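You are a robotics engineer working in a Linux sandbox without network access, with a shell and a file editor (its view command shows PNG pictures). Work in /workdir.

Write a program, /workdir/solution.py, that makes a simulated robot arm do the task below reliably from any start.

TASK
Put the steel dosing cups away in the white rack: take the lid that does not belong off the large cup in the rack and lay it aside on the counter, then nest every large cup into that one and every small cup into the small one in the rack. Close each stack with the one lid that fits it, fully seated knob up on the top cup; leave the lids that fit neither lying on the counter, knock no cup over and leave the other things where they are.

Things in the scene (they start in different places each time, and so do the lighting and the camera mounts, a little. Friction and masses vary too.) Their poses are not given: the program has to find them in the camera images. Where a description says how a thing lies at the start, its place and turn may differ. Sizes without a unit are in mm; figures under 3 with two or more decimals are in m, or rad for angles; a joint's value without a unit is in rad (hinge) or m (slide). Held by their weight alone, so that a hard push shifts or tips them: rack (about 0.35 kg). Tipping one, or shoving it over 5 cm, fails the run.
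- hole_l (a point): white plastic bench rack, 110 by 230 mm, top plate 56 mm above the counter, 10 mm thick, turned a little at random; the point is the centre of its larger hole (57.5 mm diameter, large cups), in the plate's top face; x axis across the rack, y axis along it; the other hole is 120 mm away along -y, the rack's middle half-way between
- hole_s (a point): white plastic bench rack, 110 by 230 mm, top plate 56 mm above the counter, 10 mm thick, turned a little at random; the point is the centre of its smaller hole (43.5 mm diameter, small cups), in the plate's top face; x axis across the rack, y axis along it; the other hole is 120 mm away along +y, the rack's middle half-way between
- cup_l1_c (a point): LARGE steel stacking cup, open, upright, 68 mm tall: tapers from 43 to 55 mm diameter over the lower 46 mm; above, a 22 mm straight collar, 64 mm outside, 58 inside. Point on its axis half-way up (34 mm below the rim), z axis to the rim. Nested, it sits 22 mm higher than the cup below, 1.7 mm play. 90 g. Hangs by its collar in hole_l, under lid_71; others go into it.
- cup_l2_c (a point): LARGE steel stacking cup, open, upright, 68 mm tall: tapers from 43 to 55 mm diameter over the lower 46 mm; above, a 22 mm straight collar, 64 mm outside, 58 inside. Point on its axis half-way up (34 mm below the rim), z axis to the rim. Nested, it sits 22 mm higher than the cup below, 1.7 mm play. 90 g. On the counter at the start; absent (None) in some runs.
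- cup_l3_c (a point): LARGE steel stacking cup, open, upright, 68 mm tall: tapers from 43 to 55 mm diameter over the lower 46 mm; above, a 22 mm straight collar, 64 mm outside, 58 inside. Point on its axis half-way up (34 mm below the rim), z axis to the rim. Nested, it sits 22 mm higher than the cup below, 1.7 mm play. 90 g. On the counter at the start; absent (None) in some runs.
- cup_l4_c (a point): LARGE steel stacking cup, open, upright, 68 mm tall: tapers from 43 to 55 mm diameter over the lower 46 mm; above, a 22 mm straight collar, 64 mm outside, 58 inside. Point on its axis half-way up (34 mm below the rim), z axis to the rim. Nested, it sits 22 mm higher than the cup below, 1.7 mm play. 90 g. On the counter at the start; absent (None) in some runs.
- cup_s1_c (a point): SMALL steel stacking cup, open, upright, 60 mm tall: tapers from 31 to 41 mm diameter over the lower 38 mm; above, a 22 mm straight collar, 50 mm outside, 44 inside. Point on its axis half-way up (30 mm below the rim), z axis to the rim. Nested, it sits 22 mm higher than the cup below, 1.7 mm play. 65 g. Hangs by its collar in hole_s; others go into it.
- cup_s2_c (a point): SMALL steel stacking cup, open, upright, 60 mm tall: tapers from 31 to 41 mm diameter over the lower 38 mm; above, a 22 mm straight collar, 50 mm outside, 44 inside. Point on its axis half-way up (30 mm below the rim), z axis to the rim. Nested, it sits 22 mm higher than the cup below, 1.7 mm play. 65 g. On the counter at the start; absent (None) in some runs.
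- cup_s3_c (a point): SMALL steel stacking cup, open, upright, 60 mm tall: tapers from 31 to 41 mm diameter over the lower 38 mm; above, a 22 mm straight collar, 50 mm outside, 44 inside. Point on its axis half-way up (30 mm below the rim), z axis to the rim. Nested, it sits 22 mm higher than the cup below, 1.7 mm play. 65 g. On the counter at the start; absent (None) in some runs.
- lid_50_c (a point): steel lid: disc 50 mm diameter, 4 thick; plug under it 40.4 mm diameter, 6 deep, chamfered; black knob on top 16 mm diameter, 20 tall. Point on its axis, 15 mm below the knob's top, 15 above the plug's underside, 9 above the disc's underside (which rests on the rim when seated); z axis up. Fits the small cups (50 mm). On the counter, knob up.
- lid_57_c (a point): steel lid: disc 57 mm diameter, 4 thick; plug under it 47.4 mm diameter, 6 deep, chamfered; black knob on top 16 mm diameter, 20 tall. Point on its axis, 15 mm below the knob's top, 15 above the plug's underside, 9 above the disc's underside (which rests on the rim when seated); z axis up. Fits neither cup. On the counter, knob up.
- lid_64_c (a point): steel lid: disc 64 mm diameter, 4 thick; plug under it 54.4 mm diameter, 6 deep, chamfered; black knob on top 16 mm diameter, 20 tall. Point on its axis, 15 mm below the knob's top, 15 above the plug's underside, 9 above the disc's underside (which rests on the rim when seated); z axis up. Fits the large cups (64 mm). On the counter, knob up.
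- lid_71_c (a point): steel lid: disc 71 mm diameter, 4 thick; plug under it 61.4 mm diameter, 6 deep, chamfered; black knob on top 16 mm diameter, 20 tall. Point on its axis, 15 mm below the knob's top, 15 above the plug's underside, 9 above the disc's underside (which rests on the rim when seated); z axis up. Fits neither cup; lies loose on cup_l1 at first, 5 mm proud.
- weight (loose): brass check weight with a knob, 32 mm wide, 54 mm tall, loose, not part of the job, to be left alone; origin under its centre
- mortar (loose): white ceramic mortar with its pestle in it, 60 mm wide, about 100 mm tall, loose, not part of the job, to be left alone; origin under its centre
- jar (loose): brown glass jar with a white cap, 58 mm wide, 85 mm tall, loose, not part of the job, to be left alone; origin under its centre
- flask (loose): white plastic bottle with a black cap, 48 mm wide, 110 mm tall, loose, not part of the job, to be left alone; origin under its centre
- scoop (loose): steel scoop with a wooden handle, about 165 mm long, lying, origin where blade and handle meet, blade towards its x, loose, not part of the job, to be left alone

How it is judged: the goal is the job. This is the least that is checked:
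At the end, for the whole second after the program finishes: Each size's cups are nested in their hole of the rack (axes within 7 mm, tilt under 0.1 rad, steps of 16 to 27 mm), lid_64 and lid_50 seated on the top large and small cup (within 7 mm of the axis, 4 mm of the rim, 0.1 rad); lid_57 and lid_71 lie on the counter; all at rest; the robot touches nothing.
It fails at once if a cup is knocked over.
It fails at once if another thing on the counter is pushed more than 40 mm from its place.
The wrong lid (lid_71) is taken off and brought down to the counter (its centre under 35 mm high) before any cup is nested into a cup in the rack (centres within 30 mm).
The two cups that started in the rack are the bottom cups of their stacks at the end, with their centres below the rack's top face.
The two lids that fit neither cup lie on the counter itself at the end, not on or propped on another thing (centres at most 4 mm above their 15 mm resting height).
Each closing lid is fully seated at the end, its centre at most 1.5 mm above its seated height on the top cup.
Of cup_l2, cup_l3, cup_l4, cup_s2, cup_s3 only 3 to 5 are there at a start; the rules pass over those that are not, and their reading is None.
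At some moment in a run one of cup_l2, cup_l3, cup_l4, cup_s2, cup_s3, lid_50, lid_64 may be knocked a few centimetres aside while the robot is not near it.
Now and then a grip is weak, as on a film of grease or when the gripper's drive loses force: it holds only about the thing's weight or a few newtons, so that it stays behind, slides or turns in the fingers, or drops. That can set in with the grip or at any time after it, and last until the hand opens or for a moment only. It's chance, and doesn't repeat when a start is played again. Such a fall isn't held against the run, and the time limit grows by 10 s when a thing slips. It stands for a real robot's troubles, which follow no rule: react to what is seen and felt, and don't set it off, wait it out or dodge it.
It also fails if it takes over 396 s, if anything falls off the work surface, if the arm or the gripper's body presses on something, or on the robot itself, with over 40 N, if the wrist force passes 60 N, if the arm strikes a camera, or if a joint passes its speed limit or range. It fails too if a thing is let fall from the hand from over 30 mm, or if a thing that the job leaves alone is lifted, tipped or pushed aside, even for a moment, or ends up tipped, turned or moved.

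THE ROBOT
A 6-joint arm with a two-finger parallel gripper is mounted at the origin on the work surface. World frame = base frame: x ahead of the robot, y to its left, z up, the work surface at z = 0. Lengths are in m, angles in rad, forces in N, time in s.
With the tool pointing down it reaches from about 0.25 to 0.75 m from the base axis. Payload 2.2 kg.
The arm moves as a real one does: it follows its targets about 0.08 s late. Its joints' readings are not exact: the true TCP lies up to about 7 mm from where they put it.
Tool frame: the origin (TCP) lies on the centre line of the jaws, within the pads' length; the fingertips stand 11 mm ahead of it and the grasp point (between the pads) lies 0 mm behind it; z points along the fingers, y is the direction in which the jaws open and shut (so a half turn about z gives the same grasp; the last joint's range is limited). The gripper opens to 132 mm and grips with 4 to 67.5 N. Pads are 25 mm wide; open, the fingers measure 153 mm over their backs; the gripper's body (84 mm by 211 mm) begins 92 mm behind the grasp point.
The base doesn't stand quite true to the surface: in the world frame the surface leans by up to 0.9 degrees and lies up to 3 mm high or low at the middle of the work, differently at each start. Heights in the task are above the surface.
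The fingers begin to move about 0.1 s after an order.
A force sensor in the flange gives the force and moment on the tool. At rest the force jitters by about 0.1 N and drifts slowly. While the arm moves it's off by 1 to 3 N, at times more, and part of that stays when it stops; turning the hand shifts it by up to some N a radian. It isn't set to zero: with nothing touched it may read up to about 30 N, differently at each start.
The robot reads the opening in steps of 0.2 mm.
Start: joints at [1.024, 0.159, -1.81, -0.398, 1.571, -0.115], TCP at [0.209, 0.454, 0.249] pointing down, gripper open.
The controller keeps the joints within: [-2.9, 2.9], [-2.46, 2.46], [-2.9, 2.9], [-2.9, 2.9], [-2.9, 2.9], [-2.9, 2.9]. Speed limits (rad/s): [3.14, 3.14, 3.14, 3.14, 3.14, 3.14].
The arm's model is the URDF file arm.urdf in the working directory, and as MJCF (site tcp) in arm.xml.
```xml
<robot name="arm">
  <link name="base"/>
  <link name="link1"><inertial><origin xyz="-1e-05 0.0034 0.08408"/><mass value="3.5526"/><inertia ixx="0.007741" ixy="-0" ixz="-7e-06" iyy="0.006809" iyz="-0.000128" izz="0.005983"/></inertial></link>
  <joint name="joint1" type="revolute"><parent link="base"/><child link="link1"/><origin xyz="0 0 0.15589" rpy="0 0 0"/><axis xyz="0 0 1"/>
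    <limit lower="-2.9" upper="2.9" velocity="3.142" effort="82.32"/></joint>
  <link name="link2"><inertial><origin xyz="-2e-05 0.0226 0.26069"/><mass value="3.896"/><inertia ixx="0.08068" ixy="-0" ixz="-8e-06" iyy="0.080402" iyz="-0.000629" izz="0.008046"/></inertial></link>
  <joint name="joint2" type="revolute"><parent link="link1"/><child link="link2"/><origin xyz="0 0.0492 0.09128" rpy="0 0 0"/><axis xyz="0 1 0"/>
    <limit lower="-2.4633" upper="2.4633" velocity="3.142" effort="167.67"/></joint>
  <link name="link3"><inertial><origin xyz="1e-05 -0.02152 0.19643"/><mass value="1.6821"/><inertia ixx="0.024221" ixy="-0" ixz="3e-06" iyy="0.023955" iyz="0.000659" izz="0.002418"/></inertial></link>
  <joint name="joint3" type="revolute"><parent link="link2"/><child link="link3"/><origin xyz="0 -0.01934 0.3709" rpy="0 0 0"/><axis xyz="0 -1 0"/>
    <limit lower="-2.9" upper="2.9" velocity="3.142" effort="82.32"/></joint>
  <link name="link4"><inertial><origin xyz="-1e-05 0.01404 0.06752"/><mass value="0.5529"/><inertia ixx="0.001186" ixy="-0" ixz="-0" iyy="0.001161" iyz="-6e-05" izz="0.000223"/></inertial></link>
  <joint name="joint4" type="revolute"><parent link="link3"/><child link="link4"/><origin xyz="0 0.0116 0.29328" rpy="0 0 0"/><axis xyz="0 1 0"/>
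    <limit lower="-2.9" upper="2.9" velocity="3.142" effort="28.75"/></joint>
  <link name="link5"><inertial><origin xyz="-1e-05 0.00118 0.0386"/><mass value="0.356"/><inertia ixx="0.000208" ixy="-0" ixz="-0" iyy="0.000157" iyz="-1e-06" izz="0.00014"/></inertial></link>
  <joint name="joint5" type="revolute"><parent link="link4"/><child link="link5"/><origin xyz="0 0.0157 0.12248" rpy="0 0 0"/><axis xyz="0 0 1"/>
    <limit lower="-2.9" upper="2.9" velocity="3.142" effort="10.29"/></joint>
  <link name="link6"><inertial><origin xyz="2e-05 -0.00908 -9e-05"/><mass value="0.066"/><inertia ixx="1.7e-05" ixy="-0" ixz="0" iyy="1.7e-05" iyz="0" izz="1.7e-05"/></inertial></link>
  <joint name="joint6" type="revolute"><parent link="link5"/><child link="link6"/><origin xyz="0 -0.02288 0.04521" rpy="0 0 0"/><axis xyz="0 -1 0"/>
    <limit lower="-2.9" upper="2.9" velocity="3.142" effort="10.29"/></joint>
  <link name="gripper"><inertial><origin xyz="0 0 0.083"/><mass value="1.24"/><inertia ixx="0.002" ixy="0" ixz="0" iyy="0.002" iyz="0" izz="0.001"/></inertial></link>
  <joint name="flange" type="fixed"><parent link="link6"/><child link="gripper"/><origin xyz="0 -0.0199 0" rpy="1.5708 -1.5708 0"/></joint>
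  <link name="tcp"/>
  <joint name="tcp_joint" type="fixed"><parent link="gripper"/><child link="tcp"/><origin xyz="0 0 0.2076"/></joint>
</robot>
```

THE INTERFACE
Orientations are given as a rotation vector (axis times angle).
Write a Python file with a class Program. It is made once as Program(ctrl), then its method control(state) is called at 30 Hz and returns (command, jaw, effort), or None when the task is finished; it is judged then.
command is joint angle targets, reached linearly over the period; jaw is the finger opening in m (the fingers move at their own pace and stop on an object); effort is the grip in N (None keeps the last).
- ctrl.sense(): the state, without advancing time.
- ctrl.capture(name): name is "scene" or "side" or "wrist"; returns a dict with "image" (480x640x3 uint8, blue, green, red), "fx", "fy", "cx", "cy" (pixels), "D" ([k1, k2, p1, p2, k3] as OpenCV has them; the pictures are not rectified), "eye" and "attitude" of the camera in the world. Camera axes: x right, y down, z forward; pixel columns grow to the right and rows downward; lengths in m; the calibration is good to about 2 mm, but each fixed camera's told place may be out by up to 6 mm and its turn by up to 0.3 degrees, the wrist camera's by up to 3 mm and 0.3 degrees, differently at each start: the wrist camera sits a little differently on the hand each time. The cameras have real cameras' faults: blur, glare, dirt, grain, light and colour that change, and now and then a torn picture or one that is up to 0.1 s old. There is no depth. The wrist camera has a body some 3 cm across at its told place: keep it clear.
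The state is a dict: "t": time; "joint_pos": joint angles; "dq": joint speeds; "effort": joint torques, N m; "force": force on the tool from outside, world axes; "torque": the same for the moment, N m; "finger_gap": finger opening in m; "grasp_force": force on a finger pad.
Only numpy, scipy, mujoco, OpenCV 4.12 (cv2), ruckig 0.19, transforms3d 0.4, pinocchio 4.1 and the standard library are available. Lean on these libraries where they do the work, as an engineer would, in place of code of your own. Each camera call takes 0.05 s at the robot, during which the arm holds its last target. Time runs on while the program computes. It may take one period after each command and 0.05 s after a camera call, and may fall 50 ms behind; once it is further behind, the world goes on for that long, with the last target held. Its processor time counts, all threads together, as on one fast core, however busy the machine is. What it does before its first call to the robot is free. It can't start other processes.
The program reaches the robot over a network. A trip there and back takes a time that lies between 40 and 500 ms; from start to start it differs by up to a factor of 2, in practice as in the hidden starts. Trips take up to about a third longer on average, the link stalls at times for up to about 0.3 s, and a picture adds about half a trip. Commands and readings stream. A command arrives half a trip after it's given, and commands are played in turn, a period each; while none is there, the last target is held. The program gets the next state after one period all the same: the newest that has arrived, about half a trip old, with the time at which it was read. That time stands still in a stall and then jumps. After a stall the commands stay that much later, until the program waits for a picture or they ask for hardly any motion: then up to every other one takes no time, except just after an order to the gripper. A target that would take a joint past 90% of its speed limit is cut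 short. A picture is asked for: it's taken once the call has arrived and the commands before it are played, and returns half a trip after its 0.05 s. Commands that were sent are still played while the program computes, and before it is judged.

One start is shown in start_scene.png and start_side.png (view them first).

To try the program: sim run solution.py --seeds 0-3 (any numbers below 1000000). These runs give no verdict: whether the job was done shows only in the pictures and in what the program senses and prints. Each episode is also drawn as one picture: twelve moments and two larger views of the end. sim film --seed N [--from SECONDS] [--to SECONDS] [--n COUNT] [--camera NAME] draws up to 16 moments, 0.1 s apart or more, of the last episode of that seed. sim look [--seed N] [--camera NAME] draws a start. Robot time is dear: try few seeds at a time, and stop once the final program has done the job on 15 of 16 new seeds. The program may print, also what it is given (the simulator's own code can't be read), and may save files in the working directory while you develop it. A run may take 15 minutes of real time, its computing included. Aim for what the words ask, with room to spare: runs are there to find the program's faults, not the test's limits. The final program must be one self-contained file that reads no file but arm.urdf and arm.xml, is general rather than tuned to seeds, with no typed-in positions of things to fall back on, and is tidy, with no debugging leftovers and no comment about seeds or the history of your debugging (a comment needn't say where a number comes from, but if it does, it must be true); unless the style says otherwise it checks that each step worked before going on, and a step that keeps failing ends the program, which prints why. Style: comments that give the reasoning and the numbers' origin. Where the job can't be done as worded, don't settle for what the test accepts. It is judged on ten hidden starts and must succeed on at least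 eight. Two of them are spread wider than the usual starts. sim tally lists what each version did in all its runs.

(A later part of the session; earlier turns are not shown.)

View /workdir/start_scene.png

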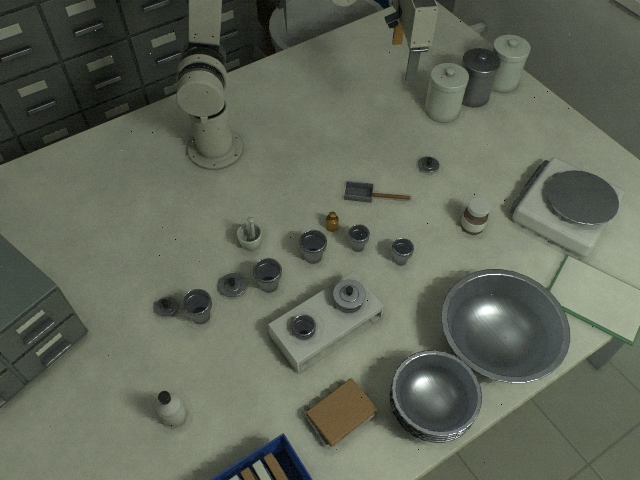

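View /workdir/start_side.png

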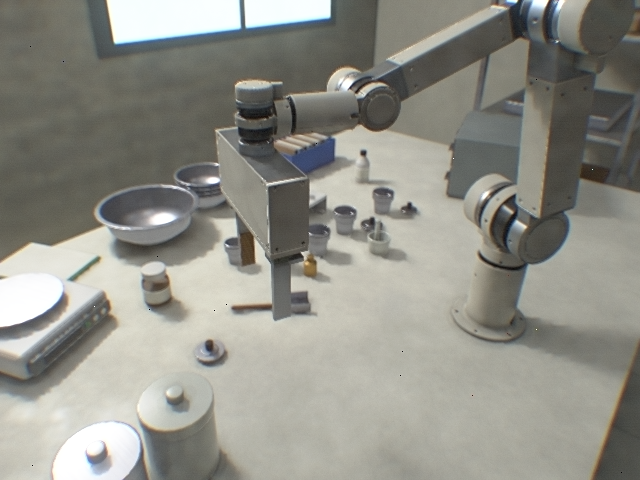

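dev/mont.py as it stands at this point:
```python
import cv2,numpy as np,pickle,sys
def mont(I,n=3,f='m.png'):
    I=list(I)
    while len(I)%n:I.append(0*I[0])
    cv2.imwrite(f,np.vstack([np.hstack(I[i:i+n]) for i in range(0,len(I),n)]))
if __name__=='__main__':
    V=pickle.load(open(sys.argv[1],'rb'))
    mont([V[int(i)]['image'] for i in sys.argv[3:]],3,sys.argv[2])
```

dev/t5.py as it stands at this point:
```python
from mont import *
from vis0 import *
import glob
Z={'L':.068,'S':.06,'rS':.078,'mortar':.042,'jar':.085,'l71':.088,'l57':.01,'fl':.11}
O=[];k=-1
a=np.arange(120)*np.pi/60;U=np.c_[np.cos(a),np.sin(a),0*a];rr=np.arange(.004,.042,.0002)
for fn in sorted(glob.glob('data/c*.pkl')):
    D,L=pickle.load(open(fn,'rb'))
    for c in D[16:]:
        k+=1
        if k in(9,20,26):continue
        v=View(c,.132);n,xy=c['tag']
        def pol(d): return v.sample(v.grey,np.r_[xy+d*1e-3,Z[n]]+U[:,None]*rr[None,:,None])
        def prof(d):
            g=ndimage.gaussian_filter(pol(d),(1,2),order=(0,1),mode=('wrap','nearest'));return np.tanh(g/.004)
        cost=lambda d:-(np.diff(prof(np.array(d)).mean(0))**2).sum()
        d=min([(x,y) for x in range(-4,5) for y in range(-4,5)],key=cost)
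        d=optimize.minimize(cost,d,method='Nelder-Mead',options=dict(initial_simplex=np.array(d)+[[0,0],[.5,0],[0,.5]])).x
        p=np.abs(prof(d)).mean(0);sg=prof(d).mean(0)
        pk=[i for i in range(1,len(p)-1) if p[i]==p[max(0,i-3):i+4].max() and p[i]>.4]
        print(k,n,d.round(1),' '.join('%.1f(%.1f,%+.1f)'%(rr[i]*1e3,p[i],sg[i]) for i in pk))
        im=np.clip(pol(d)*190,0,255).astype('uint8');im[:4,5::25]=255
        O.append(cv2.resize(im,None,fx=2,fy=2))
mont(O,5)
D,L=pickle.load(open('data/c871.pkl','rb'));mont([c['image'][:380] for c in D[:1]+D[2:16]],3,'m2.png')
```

```bash
cd /workdir; cat > dev/a_head.py <<'E'
"""Nest the steel dosing cups in their rack and close each stack with its own lid.

Every cup and lid shows level circles of known size, so all seeing is done by matching
such rings in wrist-camera pictures. A survey from many places tells the kinds apart and
maps the obstacles. Each pick and each placing is then aimed by a close look from straight
above, so that the errors of the joint readings hardly enter. Placing ends on touch, and
each step is checked by sight before the next one begins.

Units are m, rad, N and s. The arm's routines are generators that yield once per period.
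"""
from dataclasses import dataclass

import cv2
import mujoco
import numpy as np
from scipy import ndimage, optimize, sparse
from scipy.sparse.csgraph import dijkstra
from scipy.spatial.transform import Rotation

cv2.setNumThreads(1)  # the time of all threads counts, so more of them gain nothing

PERIOD = 1 / 30
UP = np.array([0.0, 0.0, 1.0])

# The hand, from the task's description; all measured from the TCP.
OPEN = 0.132
TIP = 0.011
FINGER_HALF_WIDTH = 0.0125
FINGER_THICKNESS = 0.0105  # (153 - 132) / 2 mm
BODY_HALF = (0.042, 0.1055)
BODY_BACK = 0.092
# The wrist camera's told pose, expressed in the tool frame.
MOUNT_PLACE = np.array([0.0675, 0.0247, -0.1878])
MOUNT_TURN = Rotation.from_rotvec([-0.1696, -0.1686, 1.5646]).as_matrix()

# The rack and the stacks, from the task's description.
RACK_HALF = (0.055, 0.115)
RACK_TOP = 0.056
HOLE_SPACING = 0.120
COLLAR = 0.022
FIRST_RIM = RACK_TOP + COLLAR
PLUG = 0.006


@dataclass(frozen=True)
class Kind:
    """A round thing, and the rings by which it is recognised from above."""
    name: str
    family: str
    radius: float
    height: float
    face: float   # height of the rings above the thing's underside
    rings: tuple  # (radius, look) pairs


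# How a ring looks, going outward: it gets brighter, is a thin dark line, or is any edge.
RISE, LINE, EDGE = "rise", "line", "edge"


def cup_kind(name, radius, height):
    # Measured in close pictures: the rim's two edges show 2.7 mm inside and 0.5 mm
    # outside the collar's radius.
    rings = ((radius - 0.0027, RISE), (radius + 0.0005, RISE))
    return Kind(name, "cup", radius, height, height, rings)


def lid_kind(diameter_mm):
    # Measured in close pictures: every lid has a dark line at 0.587 of its radius.
    radius = diameter_mm / 2000
    rings = ((0.587 * radius, LINE), (radius, EDGE))
    return Kind(f"lid_{diameter_mm}", "lid", radius, 0.030, 0.010, rings)


LARGE = cup_kind("large cup", 0.032, 0.068)
SMALL = cup_kind("small cup", 0.025, 0.060)
LIDS = LID_50, LID_57, LID_64, LID_71 = tuple(lid_kind(d) for d in (50, 57, 64, 71))
# Things to keep clear of. Sizes are the task's; the rings were measured in pictures.
BYSTANDERS = (
    Kind("mortar", "other", 0.030, 0.105, 0.042, ((0.0272, RISE), (0.0298, EDGE))),
    Kind("weight", "other", 0.016, 0.054, 0.034, ((0.0162, EDGE),)),
    Kind("jar", "other", 0.029, 0.085, 0.085, ((0.0257, EDGE),)),
    Kind("flask", "other", 0.024, 0.110, 0.110, ((0.0111, RISE),)),
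)


class Failure(Exception):
    """A step that keeps failing; it ends the program."""


def tool_down(yaw):
    """The tool's axes when it points down with its x axis (the camera's side) at yaw."""
    c, s = np.cos(yaw), np.sin(yaw)
    return np.array([[c, s, 0.0], [s, -c, 0.0], [0.0, 0.0, -1.0]])


def bearing(point):
    return np.arctan2(point[1], point[0])


def apart(a, b):
    """Level distance between two points."""
    return np.hypot(a[0] - b[0], a[1] - b[1])


def lattice(*axes):
    """All combinations of the given coordinates, one per row."""
    return np.stack(np.meshgrid(*axes, indexing="ij"), -1).reshape(-1, len(axes))


def spokes(count):
    angles = np.linspace(0, 2 * np.pi, count, endpoint=False)
    return np.stack([np.cos(angles), np.sin(angles), np.zeros(count)], -1)


def disc(radius_cells):
    size = 2 * int(round(radius_cells)) + 1
    return cv2.getStructuringElement(cv2.MORPH_ELLIPSE, (size, size))


def correlate(image, kernel):
    return cv2.filter2D(image, -1, kernel.astype(np.float32), borderType=cv2.BORDER_CONSTANT)


def climb(score, start, steps):
    """The nearby maximum of score, and its value."""
    simplex = np.vstack([start, start + steps])
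    result = optimize.minimize(lambda x: -score(x), start, method="Nelder-Mead",
                               options=dict(initial_simplex=simplex, xatol=2e-5, fatol=1e-3))
    return result.x, -result.fun


E
cat > dev/b_vis.py <<'E'
# ---------------------------------------------------------------------------- seeing

def sharp_edges(grey):
    """Gradient (along columns, along rows) that is near 1 long on any sharp edge.

    Subtracting a blurred copy removes the soft edges of shadows. Dividing by the strongest
    gradient nearby makes a faint lid count as much as a glinting rim; the 0.004 added to
    it keeps the grain down.
    """
    band = cv2.GaussianBlur(grey, (0, 0), 0.7) - cv2.GaussianBlur(grey, (0, 0), 2.0)
    du = cv2.Sobel(band, -1, 1, 0, scale=1 / 8)
    dv = cv2.Sobel(band, -1, 0, 1, scale=1 / 8)
    strongest = cv2.GaussianBlur(cv2.dilate(cv2.magnitude(du, dv), disc(2)), (0, 0), 1.0)
    return du / (strongest + 0.004), dv / (strongest + 0.004)


class View:
    """One wrist-camera picture, rectified, with the pose it was taken from."""

    def __init__(self, shot, gap, mount_shift):
        self.matrix = np.array([[shot["fx"], 0, shot["cx"]], [0, shot["fy"], shot["cy"]], [0, 0, 1]])
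        self.colour = cv2.undistort(shot["image"], self.matrix, np.asarray(shot["D"], float))
        level = self.colour.mean(2, dtype=np.float32) + 3
        # The square root evens out the grain between dark and bright parts.
        self.grey = np.sqrt(level / np.median(level[:340:4, ::4]))
        self.edges = cv2.merge(sharp_edges(self.grey))
        self.axes = Rotation.from_rotvec(shot["attitude"]).as_matrix()
        self.tool = self.axes @ MOUNT_TURN.T
        self.tcp = np.asarray(shot["eye"]) - self.tool @ MOUNT_PLACE
        self.gap = gap
        self.set_mount(mount_shift)

    def set_mount(self, shift):
        """Correct the camera's place on the hand and mask what the hand hides."""
        self.eye = self.from_tool(MOUNT_PLACE + shift)
        self.clear = np.zeros(self.grey.shape, np.float32)
        self.clear[5:348, 5:-5] = 1  # the gripper's body fills the rows below
        for side in (-1, 1):
            across = side * (self.gap / 2 + np.array([-0.002, FINGER_THICKNESS + 0.003]))
            self.hide(self.clear, self.from_tool(lattice((-0.015, 0.015), across, (-0.09, 0.012))))

    def from_tool(self, points):
        return points @ self.tool.T + self.tcp

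    def to_tool(self, points):
        return (points - self.tcp) @ self.tool

    def project(self, points):
        rays = (points - self.eye) @ (self.axes @ self.matrix.T)
        return rays[..., :2] / rays[..., 2:]

    def hide(self, mask, corners):
        """Clear the outline of a convex body in mask."""
        if ((corners - self.eye) @ self.axes[:, 2]).min() > 0.02:
            cv2.fillConvexPoly(mask, cv2.convexHull(self.project(corners).astype(np.int32)), 0)

    @staticmethod
    def sample(image, pixels):
        return cv2.remap(image, pixels.astype(np.float32), None, cv2.INTER_LINEAR)

    def from_above(self, image, origin, shape, cell, z):
        """The image laid onto the level plane z; rows run along x, columns along y."""
        plane = np.column_stack([(0, cell, 0), (cell, 0, 0), np.append(origin, z) - self.eye])
        return cv2.warpPerspective(image, self.matrix @ self.axes.T @ plane,
                                   (int(shape[1]), int(shape[0])),
                                   flags=cv2.INTER_LINEAR | cv2.WARP_INVERSE_MAP)

    def match(self, kind, centres):
        """How well the rings of kind show about each centre: 0 not at all, 1 perfectly."""
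        out = spokes(72)
        centres = np.atleast_2d(centres)[:, None]
        total = 0
        for radius, look in kind.rings:
            pixels = self.project(centres + radius * out)
            normal = self.project(centres[0] + 1.01 * radius * out) - pixels[0]
            normal /= np.linalg.norm(normal, axis=-1, keepdims=True)

            def outward(offset):
                return (self.sample(self.edges, pixels + offset * normal) * normal).sum(-1)

            if look == RISE:
                response = outward(0)
            elif look == LINE:
                response = (outward(1.2) - outward(-1.2)) / 2
            else:
                response = outward(0) ** 2
            seen = self.sample(self.clear, pixels)
            total += (response * seen).mean(1) / np.maximum(seen.mean(1), 0.5)
        return total / len(kind.rings)

    def fit(self, kind, guess, reach=0.008, rise=0.008):
        """The rings' centre within about reach (level) and rise (height) of guess, and its match.

        Height is searched along the line of sight, where only the rings' size changes.
        """
        sight = (guess - self.eye) / (guess - self.eye)[2]
        basis = np.array([(1, 0, 0), (0, 1, 0), sight])
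        level = np.linspace(-reach, reach, 2 * round(reach / 0.0007) + 1)
        heights = np.linspace(-rise, rise, 2 * round(rise / 0.004) + 1)
        found = []
        for height in heights:
            centres = guess + lattice(level, level, [height]) @ basis
            scores = self.match(kind, centres)
            found.append((centres[scores.argmax()], scores.max()))
        start = max(found, key=lambda pair: pair[1])[0]
        return climb(lambda centre: self.match(kind, centre)[0], start,
                     basis * [[0.0004], [0.0004], [0.002]])

    def shows(self, kind, centre):
        """The share of a thing's outline that is in the picture and not behind the hand."""
        return self.sample(self.clear, self.project(centre + kind.radius * spokes(24))[None]).mean()


def find_mount_shift(views):
    """Where the camera truly sits on the hand, from where the open fingers show.

    The median over a survey wipes out the background. The pads' inner edges give the
    sideways place and the distance, the fingers' front edges the third direction. Blue is
    used because the orange pads are nearly black in it.
    """
    view = views[0]
    blue = np.median([v.colour[..., 0] / (np.median(v.colour[240:340, :, 0]) + 1) for v in views], 0)
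    blue = cv2.GaussianBlur(blue.astype(np.float32), (0, 0), 0.8)
    half = view.gap / 2
    inside, outside = [], []
    for side in (-1, 1):
        pad = lattice(np.linspace(-0.009, 0.009, 12), [side * half], [TIP])
        front = lattice([FINGER_HALF_WIDTH], side * (half + np.linspace(0.005, 0.009, 12)), [TIP])
        for points, normal in ((pad, (0, -side, 0)), (front, (1, 0, 0))):
            inside.append(points - 0.0005 * np.array(normal))
            outside.append(points + 0.0005 * np.array(normal))

    def contrast(shifts):
        shifts = np.atleast_2d(shifts)[:, None]
        bright, dark = (view.sample(blue, view.project(view.from_tool(np.vstack(p) - shifts)))
                        for p in (outside, inside))
        return (bright - dark).mean(1)

    steps = np.arange(-0.0045, 0.0046, 0.0005)  # 3 mm, and 0.3 degrees over 0.2 m
    shifts = lattice(steps, steps, steps)
    return climb(lambda s: contrast(s)[0], shifts[contrast(shifts).argmax()], 0.0003 * np.eye(3))[0]


MAP_ORIGIN = np.array([0.10, -0.60])
MAP_SIZE = np.array([0.75, 1.25])
FINE_CELL = 0.001  # about one pixel from the survey's height


def ring_map(views, kind, z):
    """For each map cell: the mean match of kind's rings at height z, and how dark it is inside.

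    Only at a thing's true height do its rings fall on the same cell in all views; that tells
    apart kinds which look equally big from one place.
    """
    span = int(kind.radius / FINE_CELL) + 3
    rows, cols = np.mgrid[-span:span + 1, -span:span + 1]
    distance, angle = np.hypot(rows, cols), np.arctan2(rows, cols)

    def circle(radius, offset=0.0):
        weights = np.exp(-0.5 * ((distance - radius / FINE_CELL - offset) / 0.5) ** 2)
        return weights / weights.sum()

    signed, unsigned = np.zeros((2,) + distance.shape)
    for radius, look in kind.rings:
        if look == RISE:
            signed += circle(radius)
        elif look == LINE:
            signed += (circle(radius, 1.2) - circle(radius, -1.2)) / 2
        else:
            unsigned += circle(radius)

    shape = np.round(MAP_SIZE / FINE_CELL).astype(int)
    total, count = np.zeros((2, *shape), np.float32)
    for view in views:
        rays = lattice((0, 640), (0, 348), [1]) @ np.linalg.inv(view.matrix).T @ view.axes.T
        corners = view.eye + rays * (z - view.eye[2]) / rays[:, 2:]
        cells = np.clip((corners[:, :2] - MAP_ORIGIN) / FINE_CELL, 0, shape).astype(int)
        low, high = cells.min(0), cells.max(0)
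        if (high - low).min() <= 2 * span:
            continue
        grey, clear = (view.from_above(image, MAP_ORIGIN + low * FINE_CELL, high - low, FINE_CELL, z)
                       for image in (view.grey, view.clear))
        du, dv = (part * clear for part in sharp_edges(grey))
        score = 0
        if signed.any():
            score += correlate(du, signed * np.cos(angle)) + correlate(dv, signed * np.sin(angle))
        if unsigned.any():
            score += (correlate(du * du - dv * dv, unsigned * np.cos(2 * angle))
                      + correlate(2 * du * dv, unsigned * np.sin(2 * angle)))
        seen = correlate(clear, circle(kind.rings[-1][0]))
        window = np.s_[low[0]:high[0], low[1]:high[1]]
        # The views disagree by a few mm, so each gives its best within 3 mm.
        total[window] += cv2.dilate(score, disc(3)) * (seen > 0.7)
        count[window] += seen * (seen > 0.7)
    # Half a view of doubt is added, so that a lone sighting counts for less.
    return cv2.GaussianBlur(total / (count + 0.5), (0, 0), 1.0) / len(kind.rings)


E
cat > dev/t6.py <<'E'
from mont import *
import glob,time
exec(open('dev/a_head.py').read()+open('dev/b_vis.py').read())
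np.set_printoptions(precision=2,suppress=True,linewidth=150)
C=[(k,0) for k in (LARGE,SMALL)+LIDS+BYSTANDERS]+[(SMALL,.018),(LID_71,.077)]
for fn in sorted(glob.glob('data/[cs]*.pkl')):
    D=pickle.load(open(fn,'rb'))
    if 'data/c' in fn: D=D[0];S=D[2:16];N=D[16:]
    else:S=D[2:12];N=[]
    t=time.time();V=[View(c,.132,np.zeros(3)) for c in S];sh=find_mount_shift(V);print(fn,sh*1e3,time.time()-t)
    for v in V:v.set_mount(sh)
    M=[ring_map(V,k,b+k.face) for k,b in C];print(time.time()-t)
    best=np.max(M,0)
    pk=np.argwhere((best==ndimage.maximum_filter(best,71))&(best>.16))
    for a,b in sorted(pk,key=lambda p:-best[tuple(p)]):
        L=[(m[max(a-20,0):a+20,max(b-20,0):b+20].max(),k.name+'^'*(z>0)) for m,(k,z) in zip(M,C)]
        print('  %.3f %.3f '%tuple(MAP_ORIGIN+[a*.001,b*.001]),' | '.join('%.2f %-10s'%l for l in sorted(L)[::-1][:3]))
    for c in N:
        n,xy=c['tag'];v=View(c,.132,sh)
        for k,b in {'L':[(LARGE,0)],'S':[(SMALL,0)],'rS':[C[-2]],'l71':[C[-1]],'l57':[(l,0) for l in LIDS[:3]],'mortar':[(LARGE,0),(SMALL,0)]}.get(n,[]):
            t=time.time();g=np.r_[xy,b+k.face];p,s=v.fit(k,g);print('     ',n,k.name,(p-g)*1e3,'%.2f'%s,end='')
        print()
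E
python3 dev/t6.py
```

```text
data/c217.pkl [ 0.22 -0.08  2.07] 0.3798203468322754
10.645193576812744
  0.675 -0.380  0.45 flask      | 0.13 weight     | 0.11 jar       
  0.609 0.014  0.34 lid_71^    | 0.16 jar        | 0.14 flask     
  0.547 0.356  0.32 lid_64     | 0.18 weight     | 0.15 lid_71    
  0.666 -0.221  0.31 lid_57     | 0.17 lid_50     | 0.15 weight    
  0.362 -0.098  0.29 mortar     | 0.19 weight     | 0.15 flask     
  0.415 0.138  0.27 weight     | 0.13 lid_50     | 0.13 flask     
  0.464 -0.282  0.27 lid_50     | 0.14 lid_57     | 0.13 weight    
  0.648 0.438  0.27 jar        | 0.18 mortar     | 0.14 flask     
  0.599 -0.106  0.24 jar        | 0.17 flask      | 0.15 weight    
  0.470 0.378  0.23 small cup  | 0.20 jar        | 0.19 mortar    
  0.588 0.500  0.21 flask      | 0.07 weight     | 0.06 jar       
  0.748 -0.160  0.21 flask      | 0.07 mortar     | 0.07 jar       
  0.421 -0.175  0.20 jar        | 0.17 flask      | 0.17 large cup 
  0.577 -0.347  0.19 mortar     | 0.19 jar        | 0.16 weight    
  0.356 -0.505  0.18 flask      | 0.10 weight     | 0.09 jar       
  0.565 0.559  0.18 flask      | 0.07 weight     | 0.07 lid_57    
  0.768 -0.276  0.17 flask      | 0.06 large cup  | 0.05 weight    
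  0.803 0.030  0.17 flask      | 0.06 weight     | 0.06 small cup 
  0.743 -0.085  0.17 flask      | 0.08 weight     | 0.06 mortar    
  0.515 -0.078  0.17 flask      | 0.06 jar        | 0.06 weight    
  0.346 -0.562  0.16 flask      | 0.11 weight     | 0.10 lid_57    

      L large cup [ 1.15 -1.16 -4.09] 0.38
      l57 lid_50 [ 1.68  1.66 -2.3 ] 0.40      l57 lid_57 [-2.42 -6.79  7.13] 0.16      l57 lid_64 [ 3.55 -3.35  3.64] 0.14
      l57 lid_50 [-7.5 -5.5 -4.3] 0.20      l57 lid_57 [ 1.64  0.04 -1.22] 0.46      l57 lid_64 [-0.17  1.87 -7.29] 0.19
      L large cup [ 0.54  0.08 -4.75] 0.47
      rS small cup [ 1.04 -0.23  0.  ] 0.49
      mortar large cup [ 1.7   0.98 -2.74] 0.13      mortar small cup [ 1.97  0.9  -4.32] 0.25
      l71 lid_71 [ 0.57 -0.08  0.44] 0.52
      l57 lid_50 [2.96 7.85 6.14] 0.15      l57 lid_57 [3.67 2.19 6.8 ] 0.19      l57 lid_64 [5.02 0.23 5.72] 0.45
      S small cup [ 3.5  -2.73 -4.39] 0.07

data/c72.pkl [-2.2  -1.62 -0.17] 0.32930779457092285
10.699622392654419
  0.633 -0.416  0.41 flask      | 0.17 weight     | 0.12 jar       
  0.658 0.434  0.36 jar        | 0.17 mortar     | 0.14 flask     
  0.552 0.032  0.33 lid_71^    | 0.19 jar        | 0.14 flask     
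  0.554 0.161  0.33 lid_64     | 0.16 weight     | 0.16 lid_71    
  0.477 -0.276  0.29 lid_57     | 0.16 lid_50     | 0.15 lid_64    
  0.398 0.134  0.27 weight     | 0.15 flask      | 0.12 lid_50    
  0.328 -0.130  0.26 mortar     | 0.17 weight     | 0.16 lid_64    
  0.530 -0.083  0.23 jar        | 0.14 mortar     | 0.12 flask     
  0.385 -0.186  0.22 lid_50     | 0.15 lid_57     | 0.14 flask     
  0.520 0.355  0.22 jar        | 0.15 large cup  | 0.12 mortar    
  0.411 -0.561  0.20 flask      | 0.07 weight     | 0.07 small cup^
  0.419 0.258  0.20 jar        | 0.14 large cup  | 0.13 mortar    
  0.592 -0.232  0.18 mortar     | 0.17 small cup  | 0.14 weight    
  0.583 -0.176  0.18 flask      | 0.06 small cup^ | 0.06 lid_50    
  0.358 -0.507  0.18 flask      | 0.10 weight     | 0.07 jar       
  0.526 -0.162  0.17 flask      | 0.06 weight     | 0.06 lid_50    
  0.204 -0.533  0.17 flask      | 0.06 lid_50     | 0.06 lid_71^   
  0.799 -0.263  0.17 flask      | 0.13 jar        | 0.10 weight    
  0.591 0.100  0.17 flask      | 0.07 jar        | 0.06 small cup^
  0.786 -0.218  0.16 flask      | 0.08 jar        | 0.07 weight    
  0.299 0.603  0.16 flask      | 0.07 weight     | 0.06 jar       
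  0.707 0.447  0.16 flask      | 0.09 small cup^ | 0.09 small cup 
  0.760 -0.159  0.16 flask      | 0.10 weight     | 0.08 mortar    
  0.497 -0.223  0.16 flask      | 0.08 jar        | 0.05 lid_71^   

      l57 lid_50 [0.45 1.9  6.47] 0.21      l57 lid_57 [-1.41  2.8  -6.91] 0.44      l57 lid_64 [-3.82  1.78 -4.98] 0.18
      S small cup [-1.29  1.57 -6.36] 0.50
      l57 lid_50 [-1.75  5.72 -5.5 ] 0.33      l57 lid_57 [-4.37  4.58  1.11] 0.20      l57 lid_64 [3.66 5.8  3.92] 0.15
      mortar large cup [-7.18  5.2   6.93] 0.08      mortar small cup [-1.77  2.84 -5.53] 0.23
      rS small cup [-2.33  0.66 -3.47] 0.46
      l71 lid_71 [-1.63  1.7  -2.43] 0.40
      l57 lid_50 [5.64 3.44 3.63] 0.16      l57 lid_57 [-0.44  3.94  8.65] 0.20      l57 lid_64 [-2.45  4.71  0.33] 0.45
      L large cup [-3.04 -0.96 -0.95] 0.43
      l57 lid_50 [3.56 7.76 2.67] 0.13      l57 lid_57 [1.78 1.67 7.59] 0.16      l57 lid_64 [  0.91   3.19 -10.59] 0.15
      L large cup [-3.28 -0.11  1.19] 0.36

data/c871.pkl [ 0.29 -1.61  3.43] 0.24076509475708008
10.600956678390503
  0.674 -0.424  0.43 flask      | 0.13 weight     | 0.10 jar       
  0.563 -0.370  0.31 lid_64     | 0.15 lid_71     | 0.14 lid_57    
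  0.345 -0.130  0.30 mortar     | 0.17 weight     | 0.14 flask     
  0.608 -0.038  0.30 lid_71^    | 0.15 flask      | 0.15 jar       
  0.627 0.378  0.29 jar        | 0.17 mortar     | 0.13 lid_57    
  0.466 0.215  0.29 lid_57     | 0.17 lid_50     | 0.15 lid_64    
  0.413 0.118  0.28 weight     | 0.12 lid_50     | 0.12 flask     
  0.400 -0.570  0.23 flask      | 0.10 jar        | 0.07 small cup^
  0.373 0.409  0.23 flask      | 0.20 small cup  | 0.19 jar       
  0.631 -0.156  0.22 jar        | 0.16 flask      | 0.13 mortar    
  0.433 -0.010  0.22 lid_50     | 0.15 weight     | 0.13 lid_57    
  0.352 -0.580  0.20 flask      | 0.11 weight     | 0.10 mortar    
  0.504 -0.226  0.19 weight     | 0.19 flask      | 0.18 small cup 
  0.426 -0.167  0.19 jar        | 0.19 large cup  | 0.17 weight    
  0.814 -0.246  0.19 jar        | 0.14 flask      | 0.11 mortar    
  0.809 -0.074  0.17 flask      | 0.12 weight     | 0.07 lid_50    

      l57 lid_50 [4.16 7.27 9.22] 0.15      l57 lid_57 [-1.    0.62 29.26] 0.47      l57 lid_64 [-1.25  0.58 -6.4 ] 0.47
      S small cup [ 1.29  1.51 -1.35] 0.50
      L large cup [ 1.48 -1.79 -1.3 ] 0.08
      rS small cup [0.27 2.35 0.19] 0.47
      mortar large cup [-1.91 -2.16 -0.68] 0.11      mortar small cup [ 0.7   1.66 -0.08] 0.23
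      l71 lid_71 [-0.42  1.75  0.91] 0.39
      l57 lid_50 [-0.51  0.89 -3.88] 0.37      l57 lid_57 [0.32 3.34 0.1 ] 0.17      l57 lid_64 [ 4.98  6.6  -7.38] 0.13
      l57 lid_50 [ 1.02 -2.35 -4.62] 0.20      l57 lid_57 [0.18 0.56 0.79] 0.42      l57 lid_64 [ 0.46 -1.81 -4.33] 0.18

      S small cup [2.3  1.5  3.41] 0.48
data/s0.pkl [-0.   -0.79  2.53] 0.17357397079467773
6.344736099243164
  0.472 0.293  0.33 lid_64     | 0.19 weight     | 0.17 lid_57    
  0.662 0.047  0.32 lid_71^    | 0.17 flask      | 0.15 jar       
  0.578 0.166  0.28 lid_50     | 0.15 lid_57     | 0.14 lid_64    
  0.437 -0.390  0.26 lid_57     | 0.15 weight     | 0.14 flask     
  0.361 -0.112  0.26 mortar     | 0.18 weight     | 0.17 jar       
  0.385 0.110  0.25 weight     | 0.19 flask      | 0.11 lid_50    
  0.385 -0.530  0.24 flask      | 0.07 jar        | 0.06 weight    
  0.642 -0.072  0.22 jar        | 0.18 mortar     | 0.18 small cup^
  0.486 0.113  0.22 flask      | 0.19 mortar     | 0.18 small cup 
  0.407 0.188  0.20 jar        | 0.17 weight     | 0.16 flask     
  0.534 0.124  0.20 flask      | 0.11 weight     | 0.07 jar       
  0.514 -0.244  0.20 jar        | 0.15 mortar     | 0.15 flask     
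  0.566 -0.343  0.19 jar        | 0.19 mortar     | 0.17 weight    
  0.733 -0.122  0.17 flask      | 0.08 mortar     | 0.08 jar       
  0.610 -0.008  0.17 flask      | 0.09 small cup  | 0.08 jar       
  0.588 0.121  0.17 flask      | 0.13 small cup^ | 0.10 jar       
  0.592 -0.115  0.16 flask      | 0.11 weight     | 0.09 small cup 
  0.657 -0.127  0.16 flask      | 0.08 small cup  | 0.08 weight    
  0.340 -0.506  0.16 flask      | 0.09 weight     | 0.09 jar       
data/s1.pkl [1.33 1.27 1.49] 0.17470765113830566
6.315993547439575
  0.678 -0.050  0.33 lid_71^    | 0.16 jar        | 0.16 flask     
  0.518 -0.027  0.32 lid_64     | 0.17 weight     | 0.17 lid_71    
  0.396 -0.156  0.31 mortar     | 0.18 jar        | 0.16 weight    
  0.645 0.302  0.26 lid_57     | 0.17 flask      | 0.16 weight    
  0.451 0.103  0.26 lid_50     | 0.16 flask      | 0.14 weight    
  0.394 0.150  0.25 weight     | 0.16 flask      | 0.11 lid_50    
  0.538 -0.288  0.24 large cup  | 0.23 jar        | 0.14 flask     
  0.668 -0.169  0.23 jar        | 0.15 flask      | 0.14 weight    
  0.415 -0.356  0.21 large cup  | 0.19 jar        | 0.16 flask     
  0.542 0.266  0.20 large cup  | 0.20 jar        | 0.12 flask     
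  0.528 0.390  0.20 small cup  | 0.17 mortar     | 0.15 flask     
  0.310 -0.286  0.19 small cup  | 0.14 mortar     | 0.13 jar       
  0.554 -0.096  0.18 flask      | 0.09 jar        | 0.06 small cup^
  0.644 0.368  0.18 flask      | 0.11 jar        | 0.06 lid_50    
  0.636 -0.238  0.17 flask      | 0.08 weight     | 0.07 small cup 
  0.344 0.209  0.17 flask      | 0.07 lid_71^    | 0.06 lid_50    
  0.369 -0.496  0.17 flask      | 0.09 weight     | 0.08 jar       
  0.266 -0.536  0.16 flask      | 0.09 lid_57     | 0.08 weight    
data/s2.pkl [-0.54 -0.82 -0.94] 0.17786312103271484
6.358899354934692
  0.482 -0.242  0.32 lid_64     | 0.17 flask      | 0.17 lid_71    
  0.548 -0.007  0.30 lid_71^    | 0.17 jar        | 0.16 flask     
  0.529 0.139  0.29 lid_57     | 0.16 lid_50     | 0.16 weight    
  0.399 0.157  0.26 weight     | 0.22 flask      | 0.09 lid_64    
  0.384 -0.248  0.25 lid_50     | 0.16 weight     | 0.15 lid_57    
  0.460 0.367  0.25 jar        | 0.23 weight     | 0.21 large cup 
  0.325 -0.139  0.24 mortar     | 0.20 flask      | 0.19 jar       
  0.391 -0.564  0.22 flask      | 0.06 weight     | 0.06 mortar    
  0.734 -0.120  0.22 flask      | 0.07 lid_50     | 0.06 weight    
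  0.553 -0.128  0.20 jar        | 0.16 flask      | 0.15 weight    
  0.445 0.103  0.19 weight     | 0.18 small cup  | 0.17 flask     
  0.532 -0.373  0.18 flask      | 0.18 weight     | 0.18 small cup 
  0.387 0.202  0.18 flask      | 0.09 weight     | 0.08 lid_50    
  0.338 -0.507  0.18 flask      | 0.10 mortar     | 0.09 jar       
  0.326 -0.578  0.17 flask      | 0.09 weight     | 0.09 jar       
  0.286 -0.530  0.16 flask      | 0.10 weight     | 0.09 jar       
data/s3.pkl [ 2.04 -1.43  0.64] 0.18476629257202148
6.365765571594238
  0.427 0.106  0.29 lid_57     | 0.15 weight     | 0.15 lid_50    
  0.663 -0.016  0.28 lid_71^    | 0.17 flask      | 0.13 jar       
  0.338 -0.111  0.27 mortar     | 0.20 weight     | 0.19 jar       
  0.625 0.420  0.26 jar        | 0.15 flask      | 0.14 mortar    
  0.357 0.162  0.26 weight     | 0.18 flask      | 0.14 lid_57    
  0.484 -0.357  0.25 lid_64     | 0.18 weight     | 0.15 lid_57    
  0.464 0.414  0.24 jar        | 0.20 weight     | 0.19 flask     
  0.532 -0.114  0.23 lid_50     | 0.14 weight     | 0.13 lid_64    
  0.425 -0.146  0.23 flask      | 0.17 weight     | 0.16 small cup 
  0.596 -0.274  0.21 weight     | 0.18 small cup  | 0.15 mortar    
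  0.665 -0.134  0.20 jar        | 0.18 weight     | 0.17 mortar    
  0.735 -0.124  0.20 flask      | 0.06 mortar     | 0.06 small cup^
  0.521 0.253  0.19 jar        | 0.18 weight     | 0.17 large cup 
  0.394 -0.563  0.19 flask      | 0.06 mortar     | 0.06 jar       
  0.692 -0.175  0.19 flask      | 0.10 lid_64     | 0.09 lid_57    
  0.346 0.206  0.18 flask      | 0.09 jar        | 0.06 small cup^
  0.345 0.310  0.16 flask      | 0.09 weight     | 0.07 small cup 
  0.609 -0.207  0.16 flask      | 0.09 weight     | 0.06 mortar
```

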